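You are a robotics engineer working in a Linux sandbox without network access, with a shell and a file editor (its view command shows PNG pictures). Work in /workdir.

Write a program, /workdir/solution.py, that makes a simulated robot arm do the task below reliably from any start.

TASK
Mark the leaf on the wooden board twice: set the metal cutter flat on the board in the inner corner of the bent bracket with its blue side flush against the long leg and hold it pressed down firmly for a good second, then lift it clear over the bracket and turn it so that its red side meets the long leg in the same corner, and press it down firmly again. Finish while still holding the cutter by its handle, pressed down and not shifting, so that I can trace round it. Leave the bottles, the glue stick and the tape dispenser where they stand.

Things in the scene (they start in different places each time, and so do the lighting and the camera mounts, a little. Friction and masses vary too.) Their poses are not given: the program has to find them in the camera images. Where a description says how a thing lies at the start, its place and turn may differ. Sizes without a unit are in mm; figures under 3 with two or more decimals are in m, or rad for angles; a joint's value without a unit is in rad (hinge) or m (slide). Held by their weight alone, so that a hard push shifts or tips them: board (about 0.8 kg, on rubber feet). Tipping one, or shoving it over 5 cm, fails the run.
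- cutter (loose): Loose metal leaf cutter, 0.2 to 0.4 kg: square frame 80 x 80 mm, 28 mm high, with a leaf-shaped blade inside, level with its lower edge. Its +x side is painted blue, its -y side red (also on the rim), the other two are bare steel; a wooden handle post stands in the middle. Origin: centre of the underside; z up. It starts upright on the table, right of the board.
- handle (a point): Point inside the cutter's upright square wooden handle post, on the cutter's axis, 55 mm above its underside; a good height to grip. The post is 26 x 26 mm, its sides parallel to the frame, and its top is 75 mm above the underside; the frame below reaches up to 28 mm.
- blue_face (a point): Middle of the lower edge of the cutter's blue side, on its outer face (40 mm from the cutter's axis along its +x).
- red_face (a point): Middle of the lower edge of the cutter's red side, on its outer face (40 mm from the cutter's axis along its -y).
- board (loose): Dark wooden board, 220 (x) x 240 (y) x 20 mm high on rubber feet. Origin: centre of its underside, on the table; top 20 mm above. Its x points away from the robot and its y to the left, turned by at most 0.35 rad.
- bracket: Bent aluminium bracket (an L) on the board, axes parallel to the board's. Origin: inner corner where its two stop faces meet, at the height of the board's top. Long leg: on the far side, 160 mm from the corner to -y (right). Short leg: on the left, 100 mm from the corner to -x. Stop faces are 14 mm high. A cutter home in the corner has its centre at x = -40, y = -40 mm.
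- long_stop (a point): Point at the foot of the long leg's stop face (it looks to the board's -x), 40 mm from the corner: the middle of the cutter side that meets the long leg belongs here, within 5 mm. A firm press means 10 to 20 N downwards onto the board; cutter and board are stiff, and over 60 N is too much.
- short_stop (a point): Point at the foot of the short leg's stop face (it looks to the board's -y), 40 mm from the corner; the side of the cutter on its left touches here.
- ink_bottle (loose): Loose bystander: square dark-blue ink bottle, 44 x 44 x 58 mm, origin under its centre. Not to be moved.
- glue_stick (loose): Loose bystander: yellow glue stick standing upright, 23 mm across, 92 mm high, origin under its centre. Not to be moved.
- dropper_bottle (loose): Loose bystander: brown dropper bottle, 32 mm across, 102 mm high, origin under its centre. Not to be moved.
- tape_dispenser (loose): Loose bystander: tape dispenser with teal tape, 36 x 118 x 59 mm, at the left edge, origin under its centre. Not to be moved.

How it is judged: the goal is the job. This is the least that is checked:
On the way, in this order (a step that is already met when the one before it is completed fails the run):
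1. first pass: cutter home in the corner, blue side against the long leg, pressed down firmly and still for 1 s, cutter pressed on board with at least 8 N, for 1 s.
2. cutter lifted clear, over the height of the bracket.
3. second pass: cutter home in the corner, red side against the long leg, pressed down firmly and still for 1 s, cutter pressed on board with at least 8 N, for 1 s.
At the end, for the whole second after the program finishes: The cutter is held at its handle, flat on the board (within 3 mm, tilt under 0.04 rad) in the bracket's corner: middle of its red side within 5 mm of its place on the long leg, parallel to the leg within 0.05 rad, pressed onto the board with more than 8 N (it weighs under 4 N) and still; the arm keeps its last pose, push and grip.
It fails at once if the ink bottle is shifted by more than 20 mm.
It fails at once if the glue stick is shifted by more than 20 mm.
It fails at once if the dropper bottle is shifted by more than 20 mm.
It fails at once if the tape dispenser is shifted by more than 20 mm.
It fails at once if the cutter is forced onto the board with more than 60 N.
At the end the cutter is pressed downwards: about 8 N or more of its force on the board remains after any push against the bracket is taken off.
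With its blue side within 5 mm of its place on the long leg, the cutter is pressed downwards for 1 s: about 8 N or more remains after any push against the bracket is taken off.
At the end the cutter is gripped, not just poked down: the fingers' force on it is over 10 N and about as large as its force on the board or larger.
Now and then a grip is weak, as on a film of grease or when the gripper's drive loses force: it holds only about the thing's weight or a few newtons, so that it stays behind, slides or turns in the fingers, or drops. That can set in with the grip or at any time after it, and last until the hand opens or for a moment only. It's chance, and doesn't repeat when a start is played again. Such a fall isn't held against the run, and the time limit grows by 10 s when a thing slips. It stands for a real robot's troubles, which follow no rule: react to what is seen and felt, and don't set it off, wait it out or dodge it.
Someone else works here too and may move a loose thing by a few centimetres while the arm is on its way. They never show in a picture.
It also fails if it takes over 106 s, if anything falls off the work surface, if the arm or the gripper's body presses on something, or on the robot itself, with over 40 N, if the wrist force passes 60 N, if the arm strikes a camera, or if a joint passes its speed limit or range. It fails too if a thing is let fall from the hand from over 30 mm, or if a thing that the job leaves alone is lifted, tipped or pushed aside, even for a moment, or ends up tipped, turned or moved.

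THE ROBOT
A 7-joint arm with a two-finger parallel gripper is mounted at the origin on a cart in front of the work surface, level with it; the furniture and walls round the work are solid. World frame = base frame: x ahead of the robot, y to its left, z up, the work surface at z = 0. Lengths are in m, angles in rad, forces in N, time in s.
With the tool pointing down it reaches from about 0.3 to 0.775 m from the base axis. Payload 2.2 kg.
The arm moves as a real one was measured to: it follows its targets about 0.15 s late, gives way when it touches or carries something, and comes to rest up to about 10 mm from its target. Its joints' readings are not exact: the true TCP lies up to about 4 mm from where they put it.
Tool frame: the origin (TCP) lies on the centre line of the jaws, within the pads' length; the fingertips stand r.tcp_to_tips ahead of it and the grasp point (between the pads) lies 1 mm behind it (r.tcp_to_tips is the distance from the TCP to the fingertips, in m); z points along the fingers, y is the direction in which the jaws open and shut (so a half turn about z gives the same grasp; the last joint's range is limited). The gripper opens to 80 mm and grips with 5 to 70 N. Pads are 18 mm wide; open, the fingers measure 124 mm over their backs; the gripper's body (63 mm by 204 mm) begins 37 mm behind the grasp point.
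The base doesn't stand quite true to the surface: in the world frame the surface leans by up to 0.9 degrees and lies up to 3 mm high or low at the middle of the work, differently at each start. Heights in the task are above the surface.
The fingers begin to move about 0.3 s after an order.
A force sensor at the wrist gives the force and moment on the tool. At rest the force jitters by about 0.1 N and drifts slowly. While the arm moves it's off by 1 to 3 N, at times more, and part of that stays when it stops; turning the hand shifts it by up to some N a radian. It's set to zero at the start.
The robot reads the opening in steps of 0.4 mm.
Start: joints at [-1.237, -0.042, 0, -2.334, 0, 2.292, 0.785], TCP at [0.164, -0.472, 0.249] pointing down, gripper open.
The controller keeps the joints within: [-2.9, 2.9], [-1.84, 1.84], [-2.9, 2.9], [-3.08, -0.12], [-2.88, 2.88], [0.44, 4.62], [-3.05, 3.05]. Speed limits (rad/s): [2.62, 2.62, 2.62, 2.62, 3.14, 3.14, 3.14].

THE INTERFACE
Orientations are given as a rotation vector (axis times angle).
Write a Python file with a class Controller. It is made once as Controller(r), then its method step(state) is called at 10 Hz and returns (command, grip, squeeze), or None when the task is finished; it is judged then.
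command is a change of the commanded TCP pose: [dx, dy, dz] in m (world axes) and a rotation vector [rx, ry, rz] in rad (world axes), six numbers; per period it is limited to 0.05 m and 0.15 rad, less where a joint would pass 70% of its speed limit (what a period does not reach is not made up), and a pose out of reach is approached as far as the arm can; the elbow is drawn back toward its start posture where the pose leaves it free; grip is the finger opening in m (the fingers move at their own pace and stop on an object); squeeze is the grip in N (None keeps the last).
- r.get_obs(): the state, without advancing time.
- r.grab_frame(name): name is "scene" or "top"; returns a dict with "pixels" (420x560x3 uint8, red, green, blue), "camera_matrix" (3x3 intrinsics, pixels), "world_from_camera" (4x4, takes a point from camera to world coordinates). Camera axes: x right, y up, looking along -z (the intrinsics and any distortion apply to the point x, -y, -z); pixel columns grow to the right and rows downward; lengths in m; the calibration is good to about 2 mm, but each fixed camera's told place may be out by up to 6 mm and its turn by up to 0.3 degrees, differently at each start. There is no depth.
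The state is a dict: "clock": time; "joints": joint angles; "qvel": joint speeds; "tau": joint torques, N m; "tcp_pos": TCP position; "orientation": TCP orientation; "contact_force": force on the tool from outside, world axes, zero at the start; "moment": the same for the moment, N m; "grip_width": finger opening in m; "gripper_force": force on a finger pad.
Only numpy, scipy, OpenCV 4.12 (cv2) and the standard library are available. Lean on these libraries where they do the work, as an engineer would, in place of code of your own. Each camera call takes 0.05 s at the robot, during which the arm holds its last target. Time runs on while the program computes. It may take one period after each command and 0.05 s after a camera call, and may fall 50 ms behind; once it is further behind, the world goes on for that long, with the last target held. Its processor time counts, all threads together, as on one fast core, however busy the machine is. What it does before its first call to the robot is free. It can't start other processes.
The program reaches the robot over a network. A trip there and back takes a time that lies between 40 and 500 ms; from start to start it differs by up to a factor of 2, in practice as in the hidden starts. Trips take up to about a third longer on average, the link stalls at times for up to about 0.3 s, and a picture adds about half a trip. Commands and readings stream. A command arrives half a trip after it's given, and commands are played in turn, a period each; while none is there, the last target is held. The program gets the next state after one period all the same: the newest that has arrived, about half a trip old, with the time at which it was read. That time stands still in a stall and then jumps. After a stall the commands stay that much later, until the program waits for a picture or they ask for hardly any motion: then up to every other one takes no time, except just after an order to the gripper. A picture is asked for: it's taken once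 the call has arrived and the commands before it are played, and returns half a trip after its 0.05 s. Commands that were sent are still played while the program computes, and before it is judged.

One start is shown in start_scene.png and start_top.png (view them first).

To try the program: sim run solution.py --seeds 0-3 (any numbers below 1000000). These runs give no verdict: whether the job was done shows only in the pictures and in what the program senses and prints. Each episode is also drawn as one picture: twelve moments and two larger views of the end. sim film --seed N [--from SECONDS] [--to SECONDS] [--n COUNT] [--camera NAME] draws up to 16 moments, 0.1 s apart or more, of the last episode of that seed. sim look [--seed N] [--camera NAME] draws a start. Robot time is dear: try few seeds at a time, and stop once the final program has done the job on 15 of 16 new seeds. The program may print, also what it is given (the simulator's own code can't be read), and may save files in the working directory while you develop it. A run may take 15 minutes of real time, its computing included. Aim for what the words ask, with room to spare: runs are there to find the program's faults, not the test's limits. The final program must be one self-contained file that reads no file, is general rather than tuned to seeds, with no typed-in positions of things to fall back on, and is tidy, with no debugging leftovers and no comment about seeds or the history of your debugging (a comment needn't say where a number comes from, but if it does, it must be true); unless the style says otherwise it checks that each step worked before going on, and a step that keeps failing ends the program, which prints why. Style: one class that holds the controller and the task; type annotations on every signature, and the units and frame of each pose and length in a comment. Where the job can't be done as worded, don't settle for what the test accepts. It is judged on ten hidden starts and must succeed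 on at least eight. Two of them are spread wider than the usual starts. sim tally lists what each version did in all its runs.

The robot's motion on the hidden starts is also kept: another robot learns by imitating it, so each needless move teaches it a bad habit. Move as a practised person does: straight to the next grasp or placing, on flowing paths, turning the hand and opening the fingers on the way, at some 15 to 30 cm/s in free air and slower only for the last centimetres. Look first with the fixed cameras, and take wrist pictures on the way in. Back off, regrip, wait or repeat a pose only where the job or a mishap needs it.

View /workdir/start_scene.png

View /workdir/start_top.png

```bash
cd /workdir; ls -la; sim --help; sim run --help; sim look --help; sim film --help; nproc; python3 -V
```

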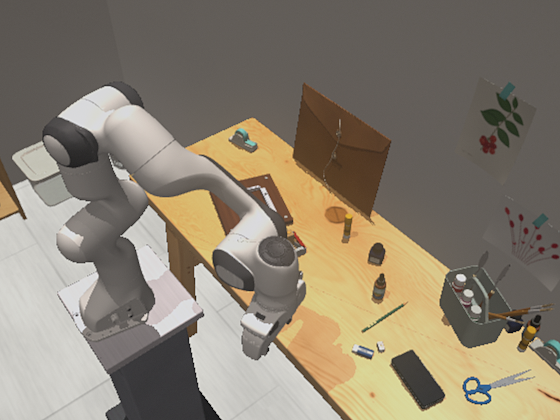

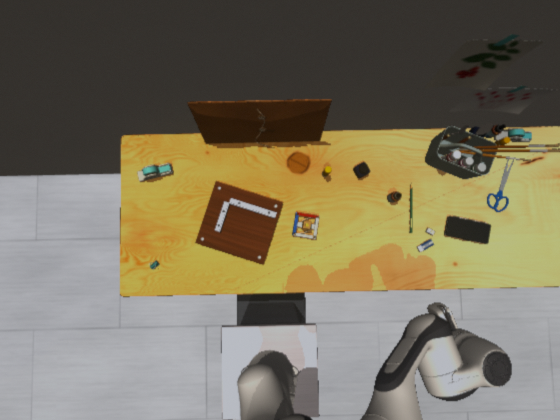

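```text
total 576
drwxr-xr-x  3 agent agent   4096 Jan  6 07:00 .
drwxr-xr-x 23 root  root    4096 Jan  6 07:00 ..
drwxr-xr-x  2 agent agent   4096 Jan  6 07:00 pics
-rw-r--r--  1 agent agent 306443 Jan  1  1970 start_scene.png
-rw-r--r--  1 agent agent 269403 Jan  1  1970 start_top.png
usage: sim [-h] {run,look,film,tally} ...

positional arguments:
  {run,look,film,tally}

options:
  -h, --help            show this help message and exit
usage: sim run [-h] [--seeds SEEDS] [--film] program

positional arguments:
  program

options:
  -h, --help     show this help message and exit
  --seeds SEEDS
  --film
usage: sim look [-h] [--seed SEED] [--camera CAMERA]

options:
  -h, --help       show this help message and exit
  --seed SEED
  --camera CAMERA
usage: sim film [-h] [--seed SEED] [--from START] [--to STOP] [--n N]
                [--camera CAMERA]

options:
  -h, --help       show this help message and exit
  --seed SEED
  --from START
  --to STOP
  --n N
  --camera CAMERA
4
Python 3.13.15
```

```bash
cd /workdir; mkdir -p dev data; cat > dev/cap.py <<'E'
import numpy as np, pickle, os, time
class Controller:
    def __init__(s,r):
        s.r=r
        print([a for a in dir(r) if not a.startswith('_')], r.tcp_to_tips)
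    def step(s,st):
        print(st)
        d={n:s.r.grab_frame(n) for n in ('top','scene')}
        print(s.r.get_obs()['clock'])
        for n in d: print(n,{k:v for k,v in d[n].items() if k!='pixels'})
        k=len(os.listdir('/workdir/data'))
        pickle.dump(d,open(f'/workdir/data/s{k}_{int(d["top"]["pixels"].sum())}.pkl','wb'))
        return None
E
sim run dev/cap.py --seeds 0-1; ls data pics; sim look --seed 2; sim look --seed 2 --camera top
```

```text
seed 0: ran (2.12 s)
  peaks (forces smoothed over 0.04 s; joint_speed as a share of its limit): {'wrist_N': 0.05, 'joint_speed': 0.0}
  printed:
    ['Unreachable', 'get_obs', 'grab_frame', 'tcp_to_tips'] 0.008
    {'clock': 0.0, 'joints': array([-1.23710906e+00, -4.26282461e-02,  1.17215369e-04, -2.33730478e+00,
            1.04753203e-08,  2.29222171e+00,  7.85416831e-01]), 'qvel': array([-0.00328656, -0.00109863, -0.00251418, -0.00033916,  0.00153701,
            0.00563592,  0.00050371]), 'tau': array([ -0.0711681 , -26.81096114,  -0.10722039,  21.43992107,
             0.47725782,   2.47607827,   0.04030576]), 'tcp_pos': array([ 0.16342243, -0.47125651,  0.24830374]), 'orientation': array([-2.55844142,  1.8207297 ,  0.00314485]), 'contact_force': array([0., 0., 0.]), 'moment': array([-0.00160423, -0.00103768, -0.00241302]), 'gripper_force': 0.0, 'grip_width': 0.080514}
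    0.6917
    top {'camera_matrix': array([[404.15208803,   0.        , 276.30484487],
           [  0.        , 404.15208803, 204.84102851],
           [  0.        ,   0.        ,   1.        ]]), 'world_from_camera': array([[ 0.00268308,  0.99776209, -0.06681031,  0.4605963 ],
           [-0.99997359,  0.00222581, -0.00691783, -0.0179096 ],
           [-0.00675364,  0.06682711,  0.99774171,  1.37864697],
           [ 0.        ,  0.        ,  0.        ,  1.        ]])}
    scene {'camera_matrix': array([[571.67764245,   0.        , 277.90636904],
           [  0.        , 571.67764245, 206.96909077],
           [  0.        ,   0.        ,   1.        ]]), 'world_from_camera': array([[ 0.76641401,  0.46718754, -0.4408462 , -0.26710192],
           [-0.64163606,  0.52452748, -0.55961959, -1.03742802],
           [-0.03021136,  0.71176311,  0.70176958,  1.3206036 ],
           [ 0.        ,  0.        ,  0.        ,  1.        ]])}
seed 1: ran (2.1 s)
  peaks (forces smoothed over 0.04 s; joint_speed as a share of its limit): {'wrist_N': 0.04, 'joint_speed': 0.0}
  printed:
    ['Unreachable', 'get_obs', 'grab_frame', 'tcp_to_tips'] 0.008
    {'clock': 0.0, 'joints': array([-1.23709798e+00, -4.26199136e-02,  1.02027362e-04, -2.33731804e+00,
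            3.10393489e-06,  2.29225172e+00,  7.85395356e-01]), 'qvel': array([-0.00277278, -0.00015478,  0.00343036,  0.00246841,  0.00166163,
            0.00258868,  0.00158263]), 'tau': array([  0.32395932, -26.91043885,   0.29941866,  21.39392601,
             0.47366407,   2.46940184,   0.04019339]), 'tcp_pos': array([ 0.16342094, -0.47125733,  0.24829651]), 'orientation': array([-2.55845737,  1.8207115 ,  0.00313136]), 'contact_force': array([0., 0., 0.]), 'moment': array([ 0.00238119, -0.00544806,  0.00161186]), 'gripper_force': 0.0, 'grip_width': 0.080514}
    0.6833
    top {'camera_matrix': array([[404.15208803,   0.        , 276.30484487],
           [  0.        , 404.15208803, 204.84102851],
           [  0.        ,   0.        ,   1.        ]]), 'world_from_camera': array([[-0.01922448,  0.99936246, -0.03008473,  0.47705159],
           [-0.99979191, -0.01900997,  0.00739984, -0.01596353],
           [ 0.00682322,  0.03022073,  0.99951996,  1.37209215],
           [ 0.        ,  0.        ,  0.        ,  1.        ]])}
    scene {'camera_matrix': array([[571.67764245,   0.        , 277.90636904],
           [  0.        , 571.67764245, 206.96909077],
           [  0.        ,   0.        ,   1.        ]]), 'world_from_camera': array([[ 0.7741609 ,  0.45483122, -0.44023114, -0.23470328],
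           [-0.63287608,  0.54304266, -0.55188091, -1.00688789],
           [-0.01194838,  0.70585638,  0.70825419,  1.33917331],
           [ 0.        ,  0.        ,  0.        ,  1.        ]])}
2 run
data:
s0_73683437.pkl
s1_76072521.pkl

pics:
picture: /workdir/pics/look_1.png
picture: /workdir/pics/look_2.png
```

View /workdir/pics/look_1.png

View /workdir/pics/look_2.png

```bash
cd /workdir; python3 -c "
import cv2,pickle,glob,numpy as np
print(cv2.imread('pics/look_2.png').shape)
o=[]
for f in sorted(glob.glob('data/*.pkl')):
    d=pickle.load(open(f,'rb'))
    o.append(cv2.resize(d['top']['pixels'][140:300,170:380,::-1],None,fx=6,fy=6,interpolation=cv2.INTER_CUBIC))
cv2.imwrite('v.png',np.vstack(o))
"
```

View /workdir/v.png

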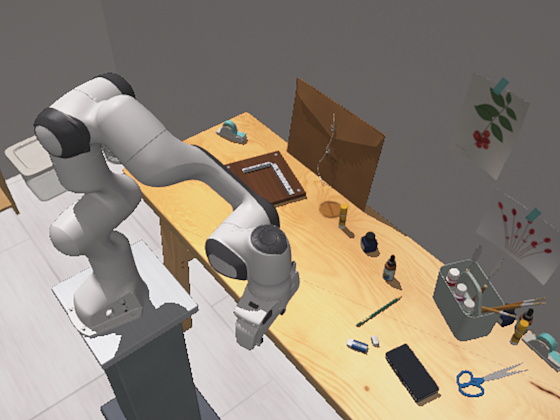

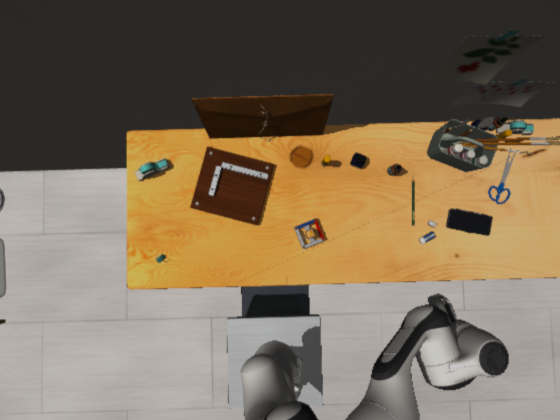

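```text
(420, 560, 3)
```

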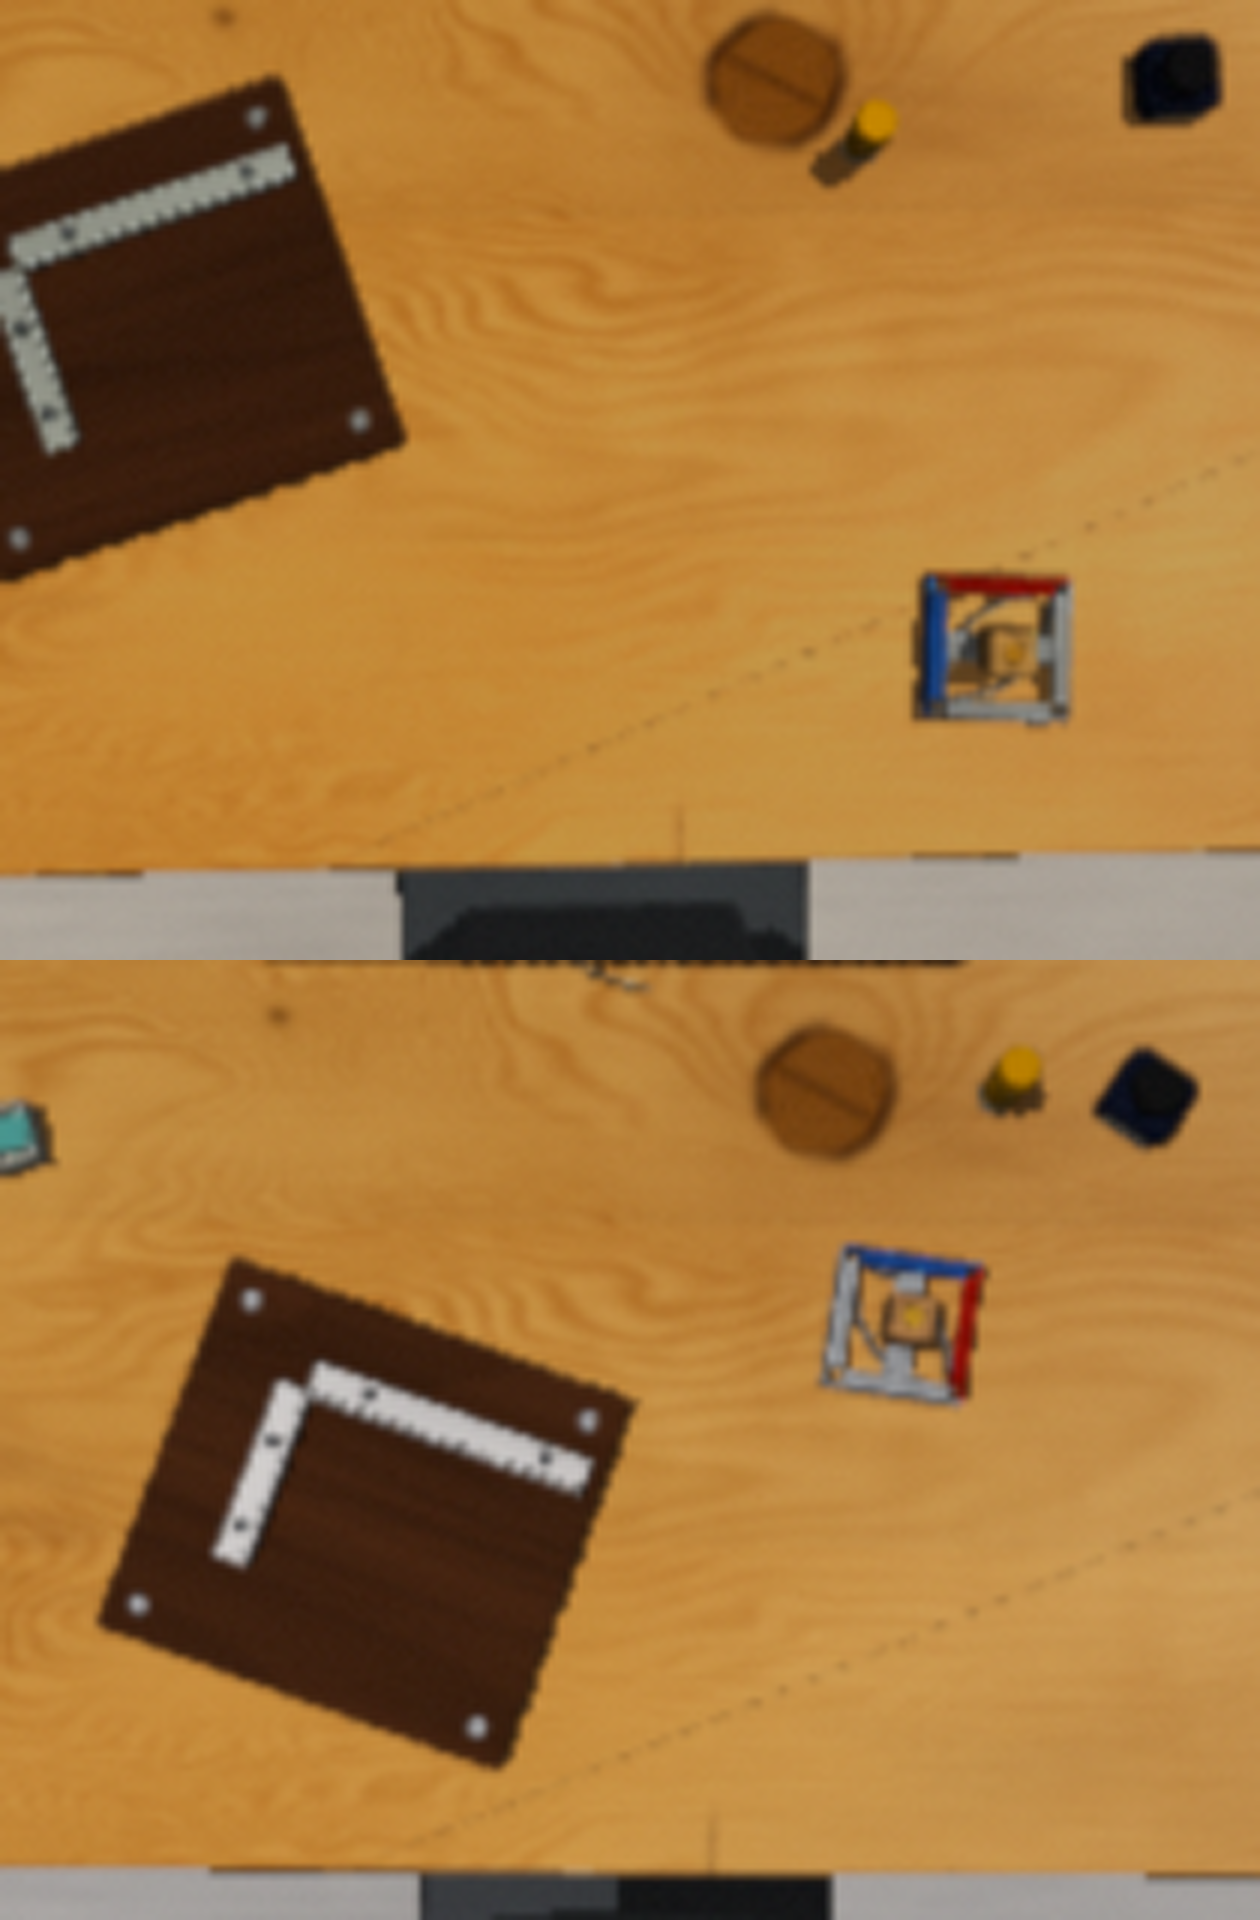

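```bash
cd /workdir; rm data/*; cat > dev/cap.py <<'E'
import numpy as np, pickle, os
class Controller:
    def __init__(s,r): s.r=r
    def step(s,st):
        d={n:s.r.grab_frame(n) for n in ('top','scene')}
        k=int(d["top"]["pixels"].sum())
        print(k, s.r.get_obs()['clock'])
        pickle.dump(d,open(f'/workdir/data/s_{k}.pkl','wb'))
        return None
E
sim run dev/cap.py --seeds 0-11 | grep -v -e peaks -e printed | tee cap.log
python3 - <<'E'
import re,os,cv2,pickle,numpy as np
t=open('cap.log').read()
o=[]
for s,k in re.findall(r'seed (\d+):.*\n\s+(\d+)',t):
    os.rename(f'data/s_{k}.pkl',f'data/start{s}.pkl')
    d=pickle.load(open(f'data/start{s}.pkl','rb'))
    o.append(cv2.resize(d['top']['pixels'][90:310,120:430,::-1],None,fx=2,fy=2,interpolation=cv2.INTER_CUBIC))
cv2.imwrite('v.png',np.vstack([np.hstack(o[i:i+3]) for i in range(0,12,3)]))
E
```

View /workdir/v.png

```text
seed 0: ran (2.12 s)
    76072521 0.6917
seed 1: ran (2.16 s, 0.06 s of it while the program computed)
    73683437 0.6833
seed 2: ran (2.25 s, 0.06 s of it while the program computed)
    77067757 0.825
seed 3: ran (2.04 s)
    75212127 0.6417
seed 4: ran (2.15 s)
    77541003 0.7333
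seed 5: ran (2.32 s)
    74454310 0.8667
seed 6: ran (2.12 s)
    65177044 0.7
seed 7: ran (2.09 s)
    65342912 0.675
seed 8: ran (1.95 s)
    77669362 0.5583
seed 9: ran (2.05 s)
    75024855 0.65
seed 10: ran (2.18 s)
    82002171 0.7583
seed 11: ran (2.02 s)
    75530436 0.625
12 run
```

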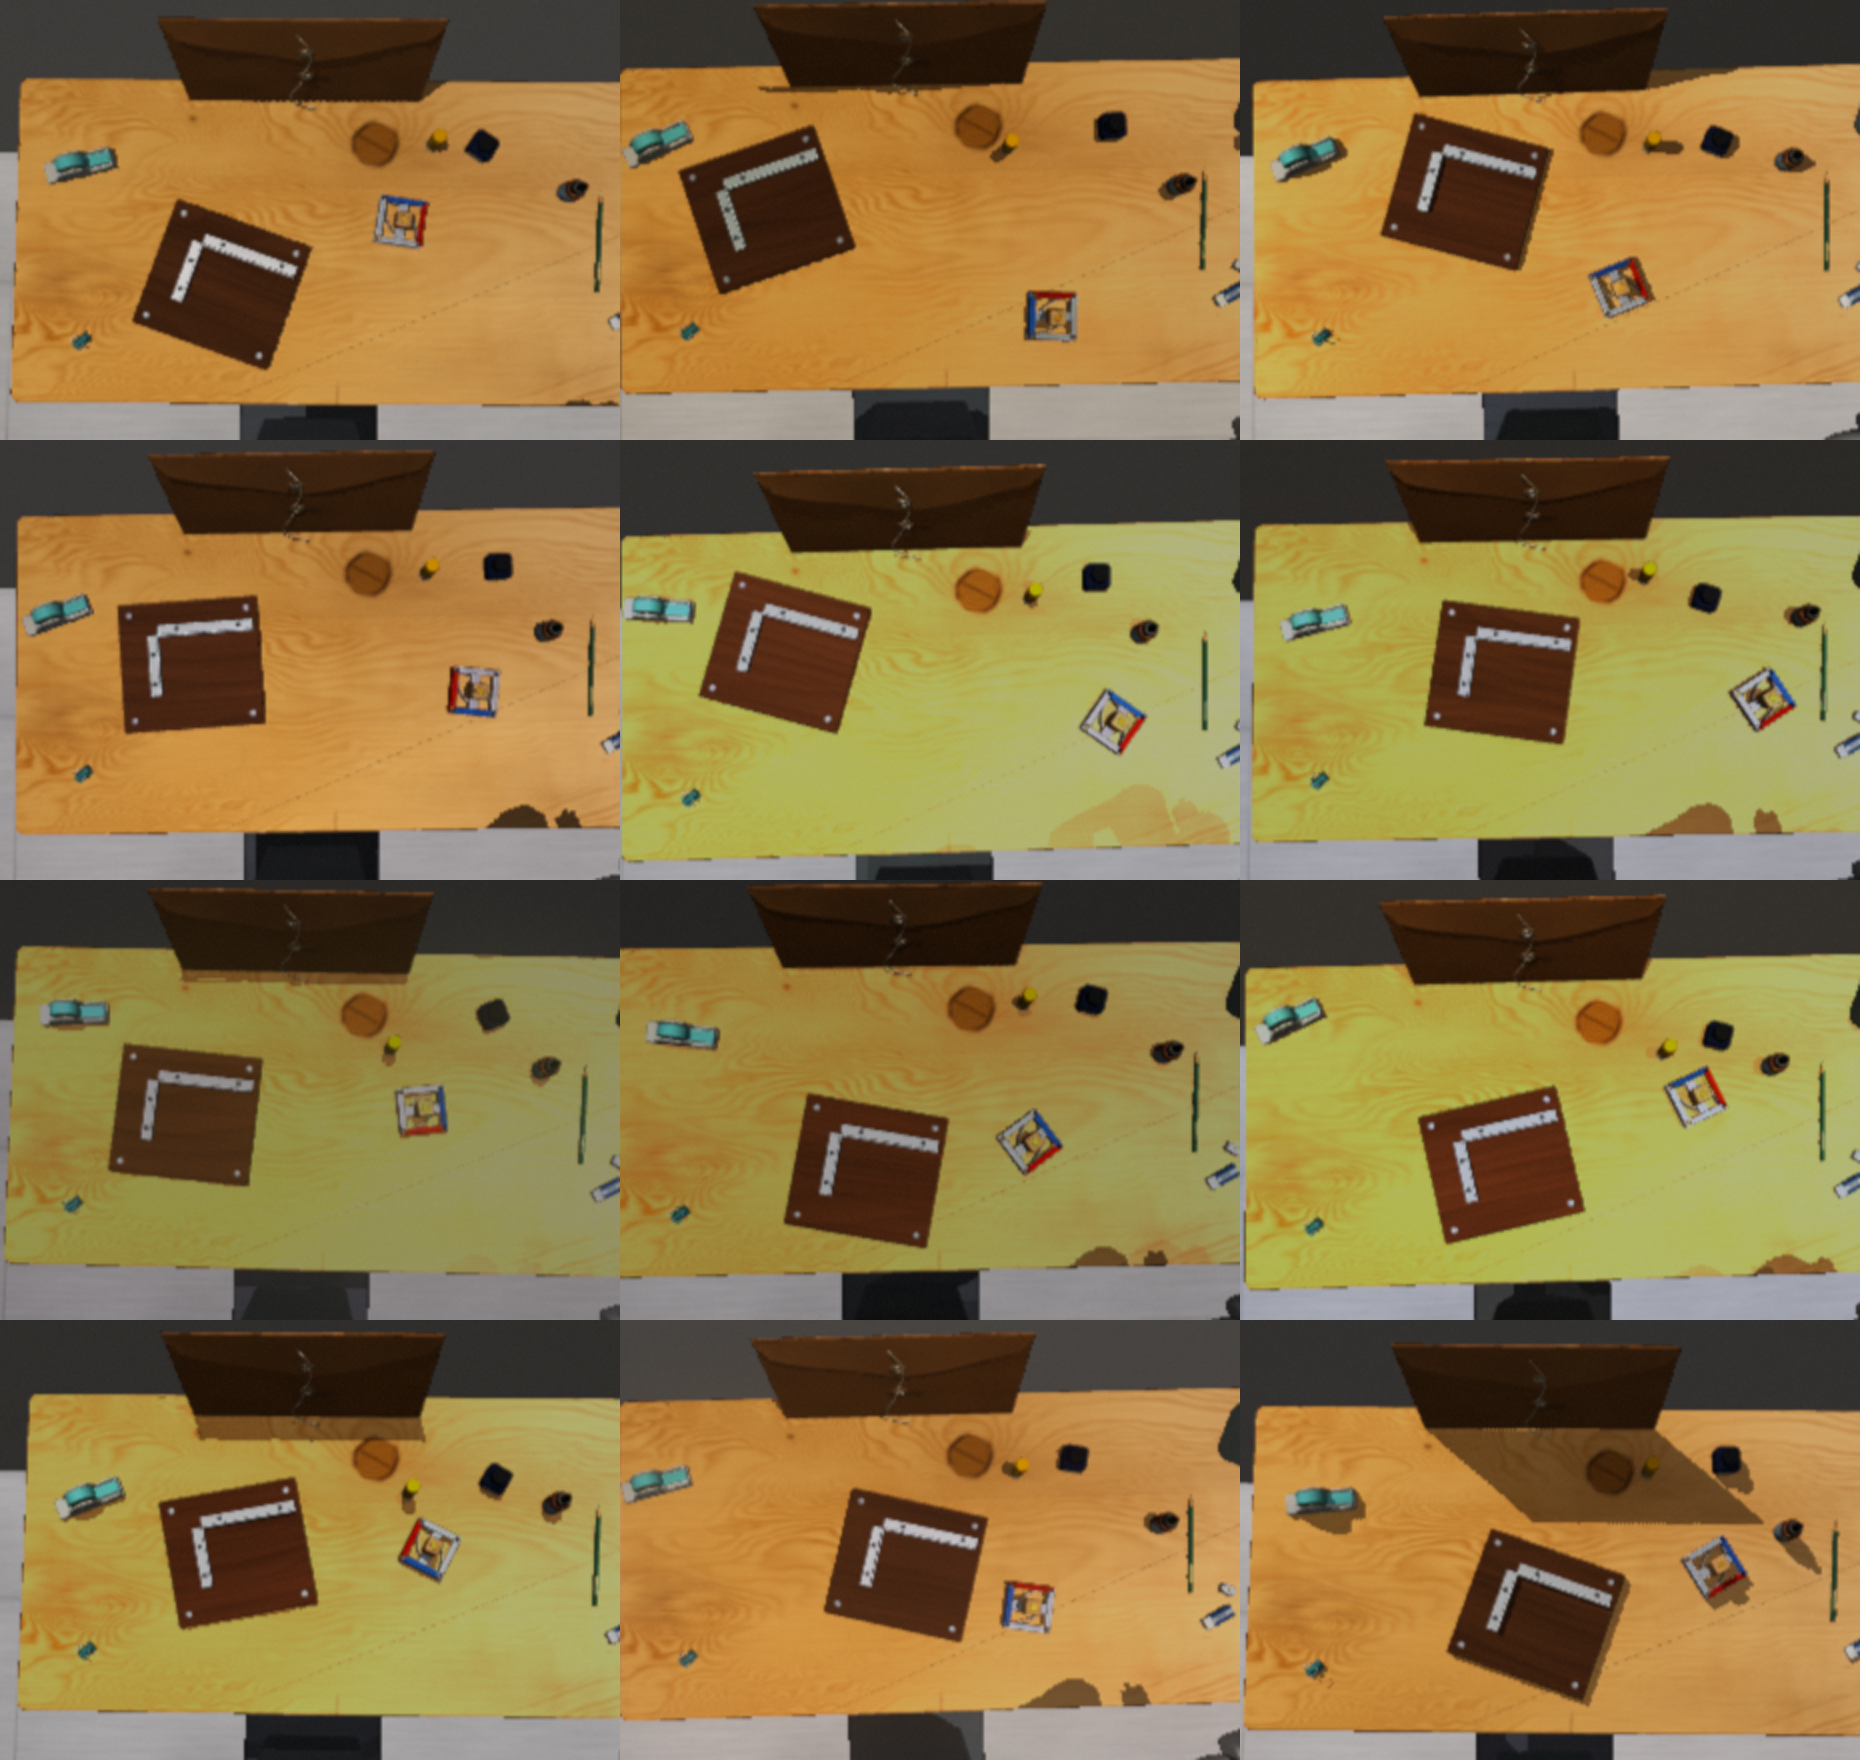

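```bash
cd /workdir; cat > dev/util.py <<'E'
import numpy as np, cv2, pickle
def proj(f,P):
    T=np.linalg.inv(f['world_from_camera']); c=P@T[:3,:3].T+T[:3,3]; c=c*[1,-1,-1]
    u=c@f['camera_matrix'].T; return u[...,:2]/u[...,2:]
def unproj(f,uv,z):
    uv=np.atleast_2d(uv); d=np.c_[uv,np.ones(len(uv))]@np.linalg.inv(f['camera_matrix']).T*[1,-1,-1]
    T=f['world_from_camera']; d=d@T[:3,:3].T; return T[:3,3]+d*((z-T[2,3])/d[:,2])[:,None]
def rect(f,c,yaw,z,half,res):
    g=np.arange(half,-half,-res); X,Y=np.meshgrid(g,g,indexing='ij')
    P=np.stack([c[0]+np.cos(yaw)*X-np.sin(yaw)*Y,c[1]+np.sin(yaw)*X+np.cos(yaw)*Y,X*0+z],-1)
    uv=proj(f,P).astype('f4'); return cv2.remap(f['pixels'],uv[...,0],uv[...,1],cv2.INTER_CUBIC)
E
cat > dev/g.py <<'E'
from util import *
B=[];C=[]
for s in range(12):
    f=pickle.load(open(f'data/start{s}.pkl','rb'))['top']; im=f['pixels'].astype(float)
    R,G,Bl=im.transpose(2,0,1)
    m=((G<60)&(R>G*1.2)).astype('u1'); m[:143]=0; m[:,:130]=0; m[:,330:]=0;m[290:]=0
    m=cv2.morphologyEx(m,cv2.MORPH_OPEN,np.ones((3,3)))
    n,l,st,_=cv2.connectedComponentsWithStats(m); k=1+st[1:,4].argmax(); v,u=np.nonzero(l==k)
    P=unproj(f,np.c_[u,v],.02); (cx,cy),wh,a=cv2.minAreaRect(P[:,:2].astype('f4')*1000); a=np.radians((a+45)%90-45)
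    print(s,round(cx),round(cy),np.round(wh),round(a,3), im[int(v.mean())+12,int(u.mean())], im[270,330])
    B.append(rect(f,(cx/1e3,cy/1e3),a,.034,.15,.0005))
for b in B:
    for k in range(0,600,100): b[k,::6]=(0,255,0); b[::6,k]=(0,255,0)
cv2.imwrite('v.png',np.vstack([np.hstack([B[i] for i in r]) for r in ((0,1,3),(7,8,10))])[...,::-1])
f=pickle.load(open(f'data/start3.pkl','rb'))['top']
print(unproj(f,[[120+185/2,90+93/2],[120+415/2,90+90/2]],0),unproj(f,[[120+20/2,90+392/2],[120+20/2,90+78/2]],0))
E
PYTHONPATH=dev python3 dev/g.py
```

View /workdir/v.png

```text
Traceback (most recent call last):
  File "/workdir/dev/g.py", line 1, in <module>
    from util import *
  File "/workdir/dev/util.py", line 1, in <module>
    import numpy as np, cv2, pickle
ModuleNotFoundError: No module named 'cv2'
```

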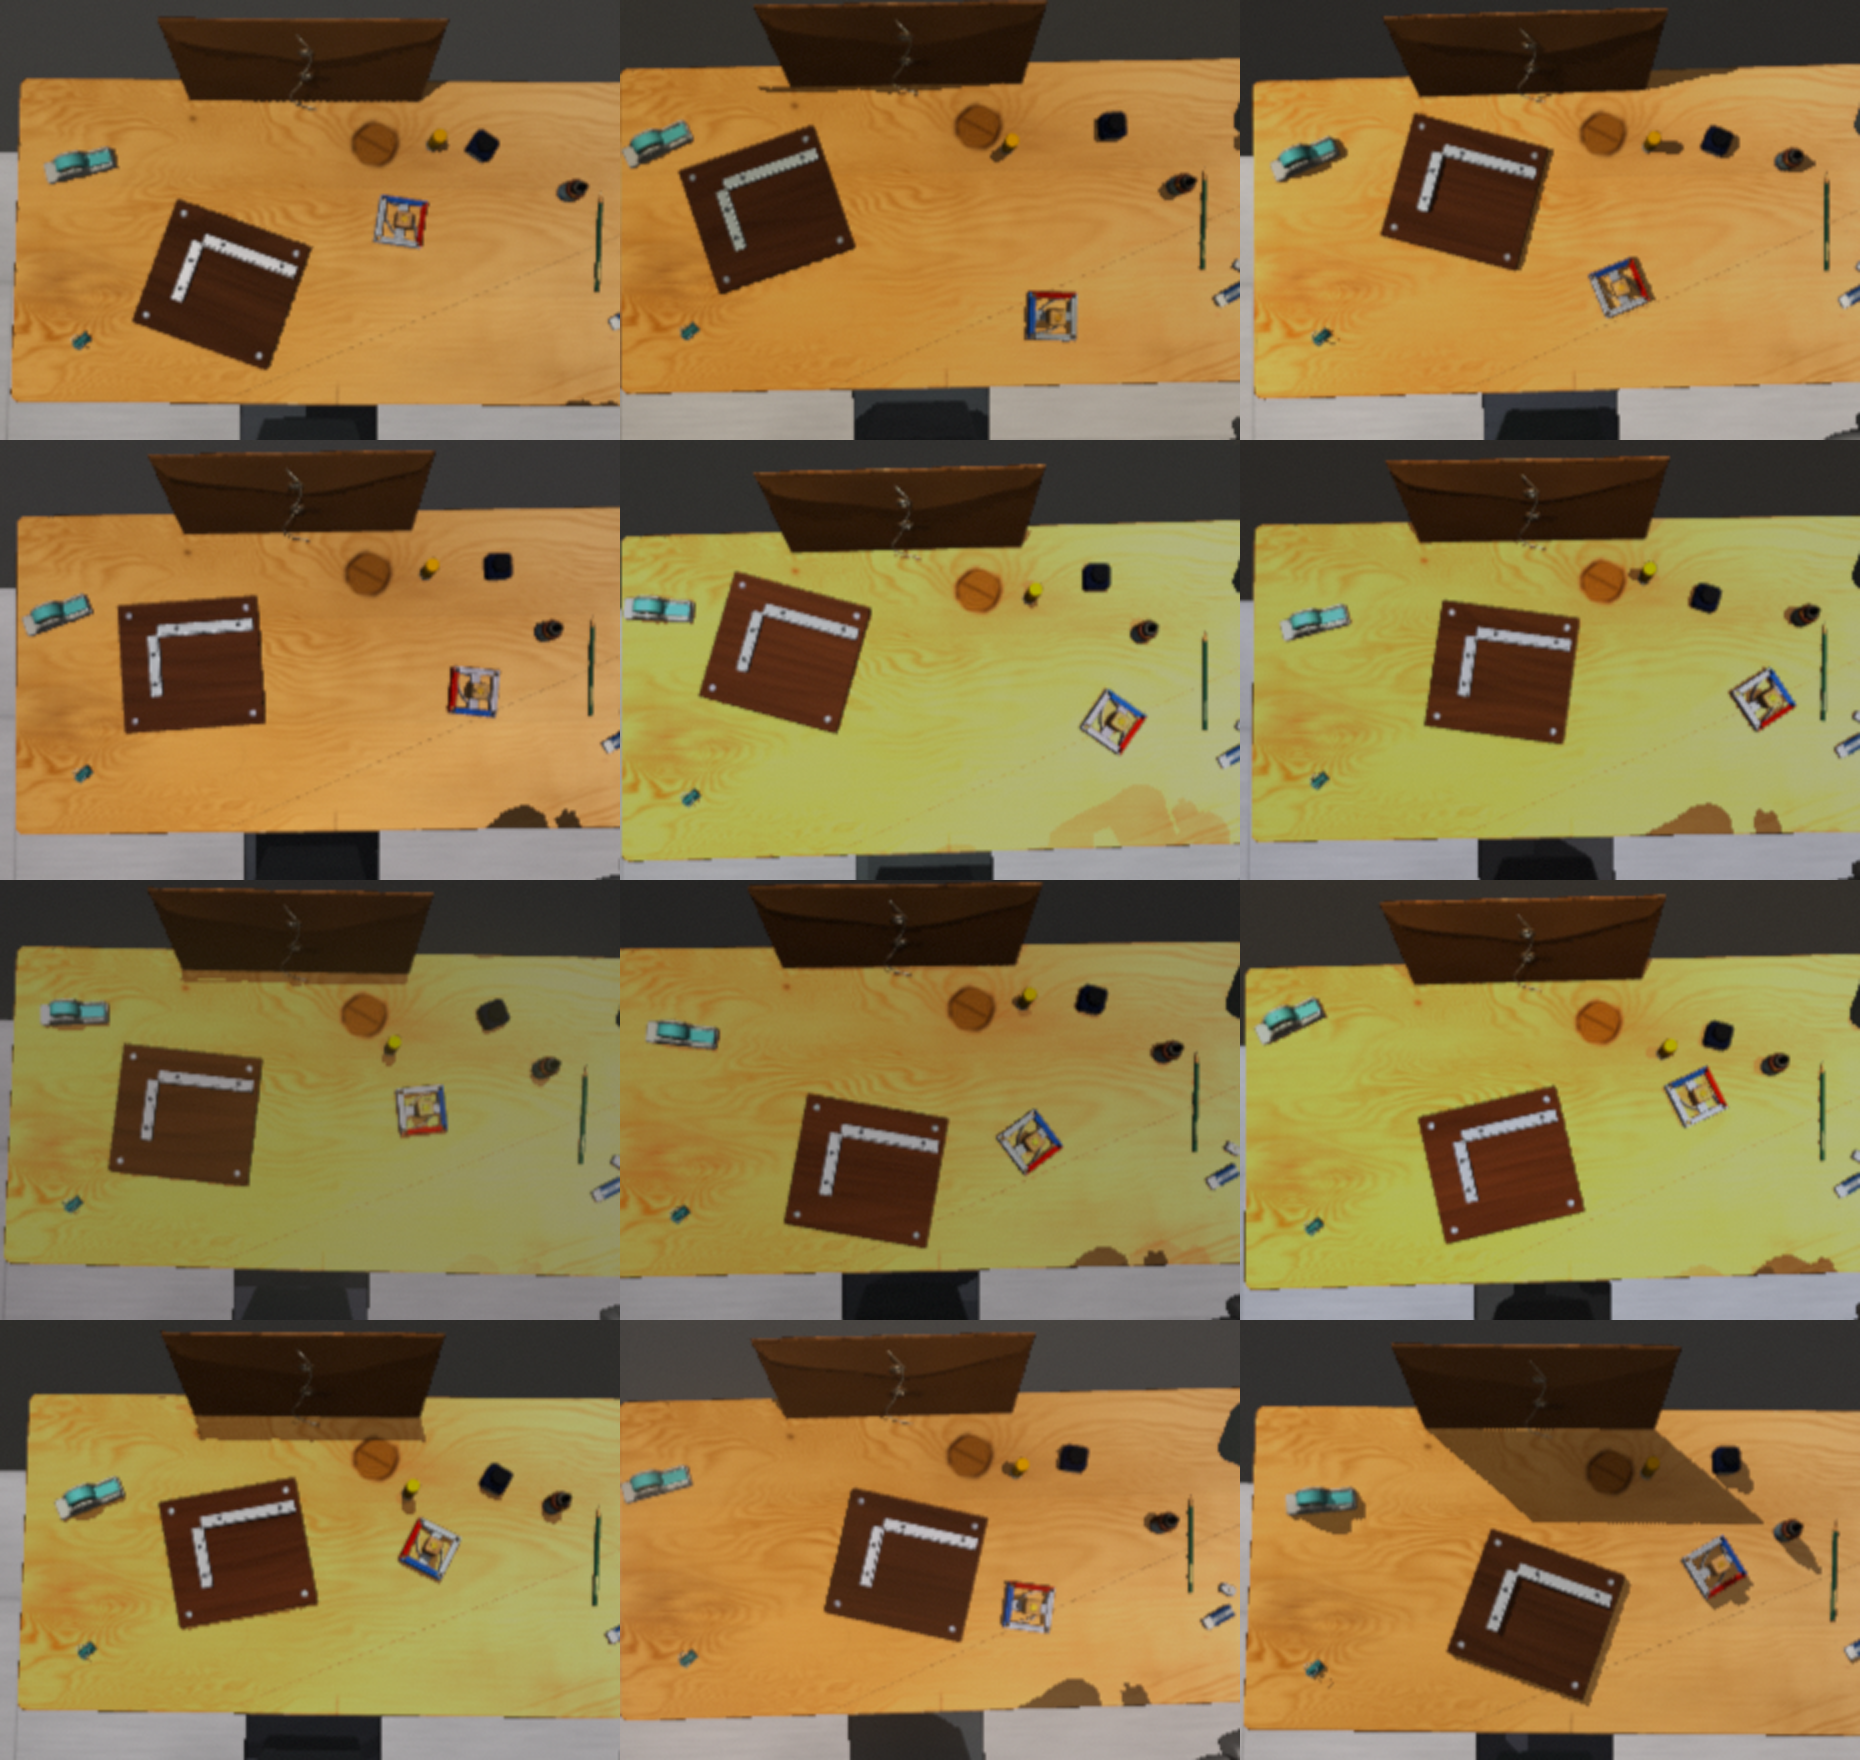

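```bash
cd /workdir; python3 dev/g.py; python3 -c "import matplotlib"
```

View /workdir/v.png

```text
0 461 145 [240. 218.] -0.343 [61. 31. 13.] [196. 145.  74.]
1 558 252 [218. 239.] 0.312 [55. 28. 13.] [196. 142.  67.]
2 606 126 [246. 217.] -0.288 [68. 33. 15.] [204. 151.  75.]
3 544 187 [216. 238.] 0.058 [71. 35. 19.] [207. 154.  83.]
4 594 215 [237. 214.] -0.298 [86. 42. 21.] [177. 180. 107.]
5 540 64 [235. 215.] -0.154 [73. 37. 17.] [175. 177. 100.]
6 518 188 [238. 217.] -0.084 [71. 42. 22.] [149. 146.  84.]
7 428 68 [237. 217.] -0.188 [63. 30. 13.] [159. 148.  77.]
8 456 59 [214. 236.] 0.202 [94. 43. 20.] [177. 182.  95.]
9 538 124 [217. 235.] 0.19 [76. 36. 16.] [179. 169.  89.]
10 510 6 [237. 215.] -0.248 [70. 37. 20.] [210. 159.  84.]
11 446 8 [239. 218.] -0.329 [66. 34. 16.] [200. 146.  75.]
[[ 0.77380792  0.19830756  0.        ]
 [ 0.77339067 -0.20309116  0.        ]] [[0.26044236 0.48148391 0.        ]
 [0.8045522  0.48757648 0.        ]]
Traceback (most recent call last):
  File "<string>", line 1, in <module>
    import matplotlib
ModuleNotFoundError: No module named 'matplotlib'
```

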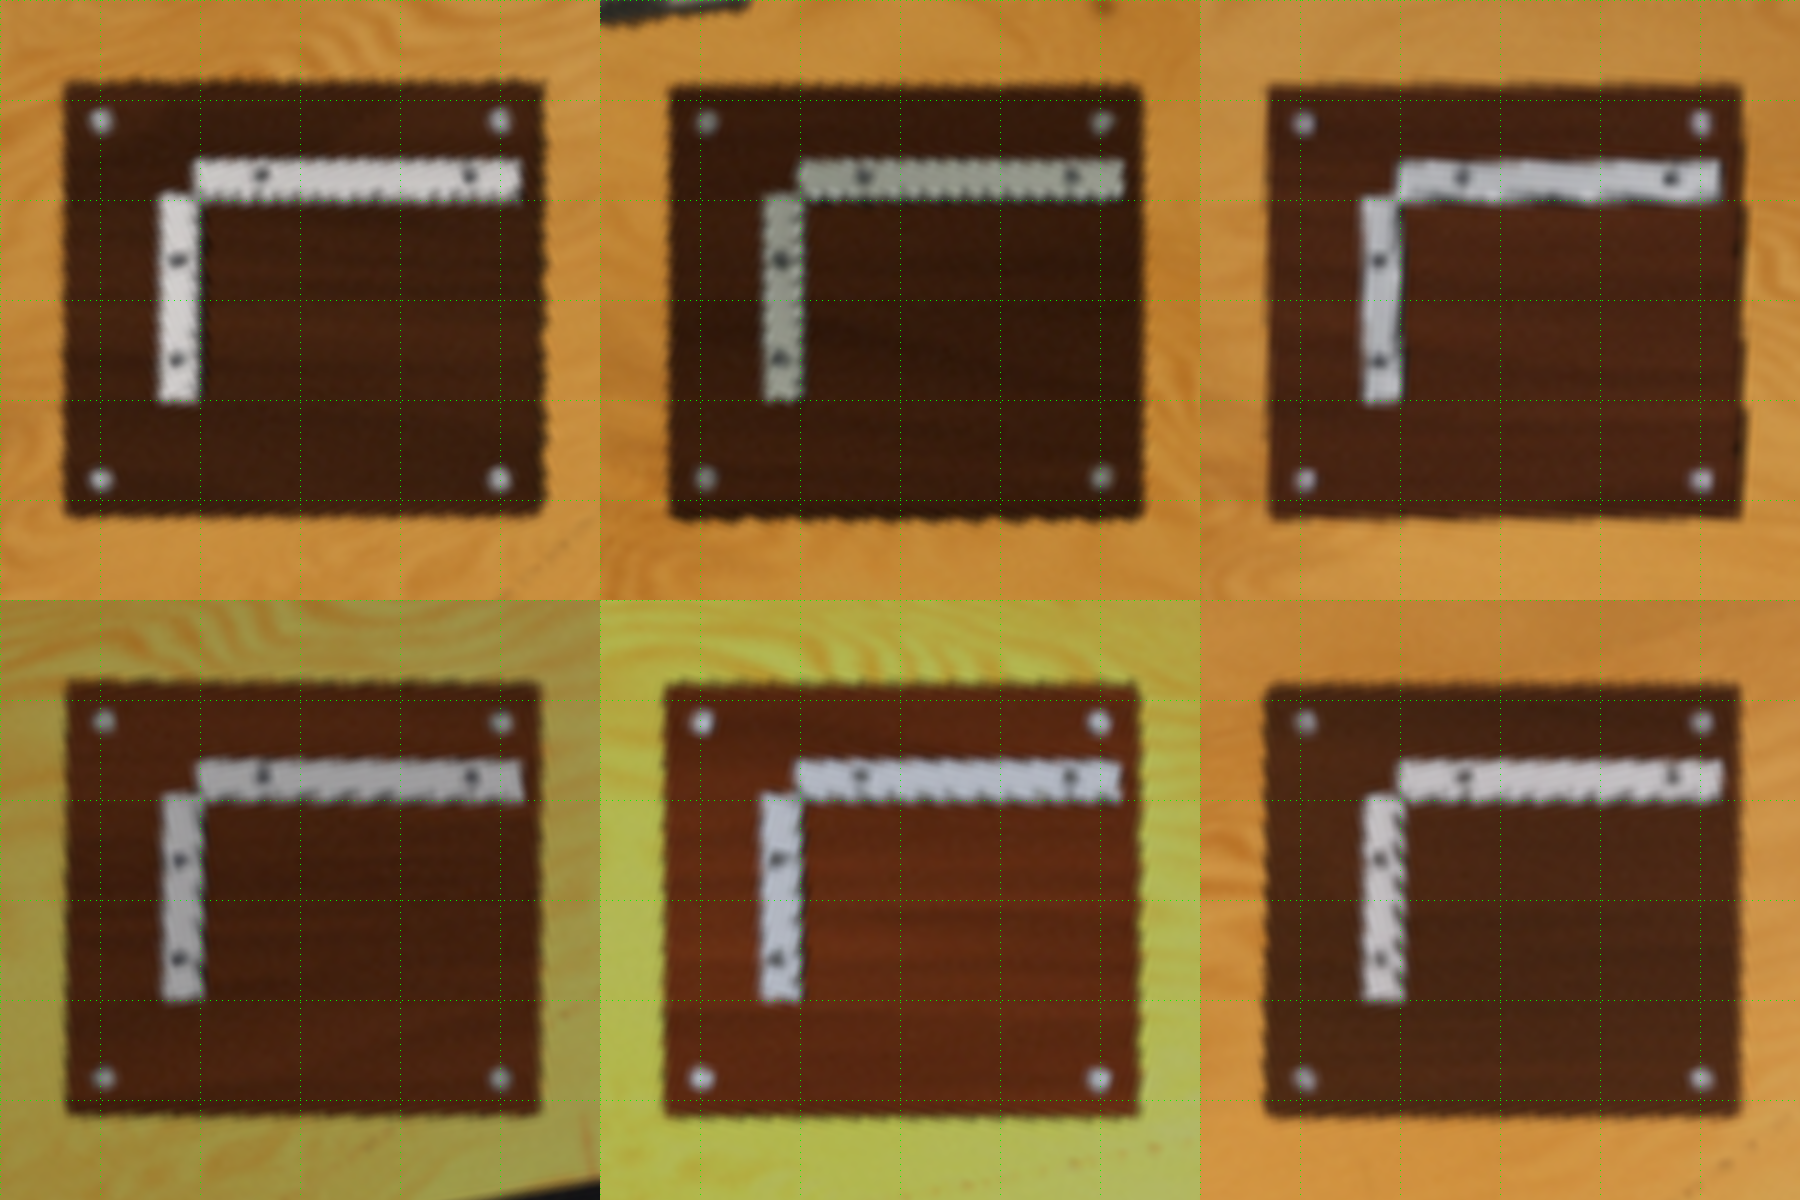

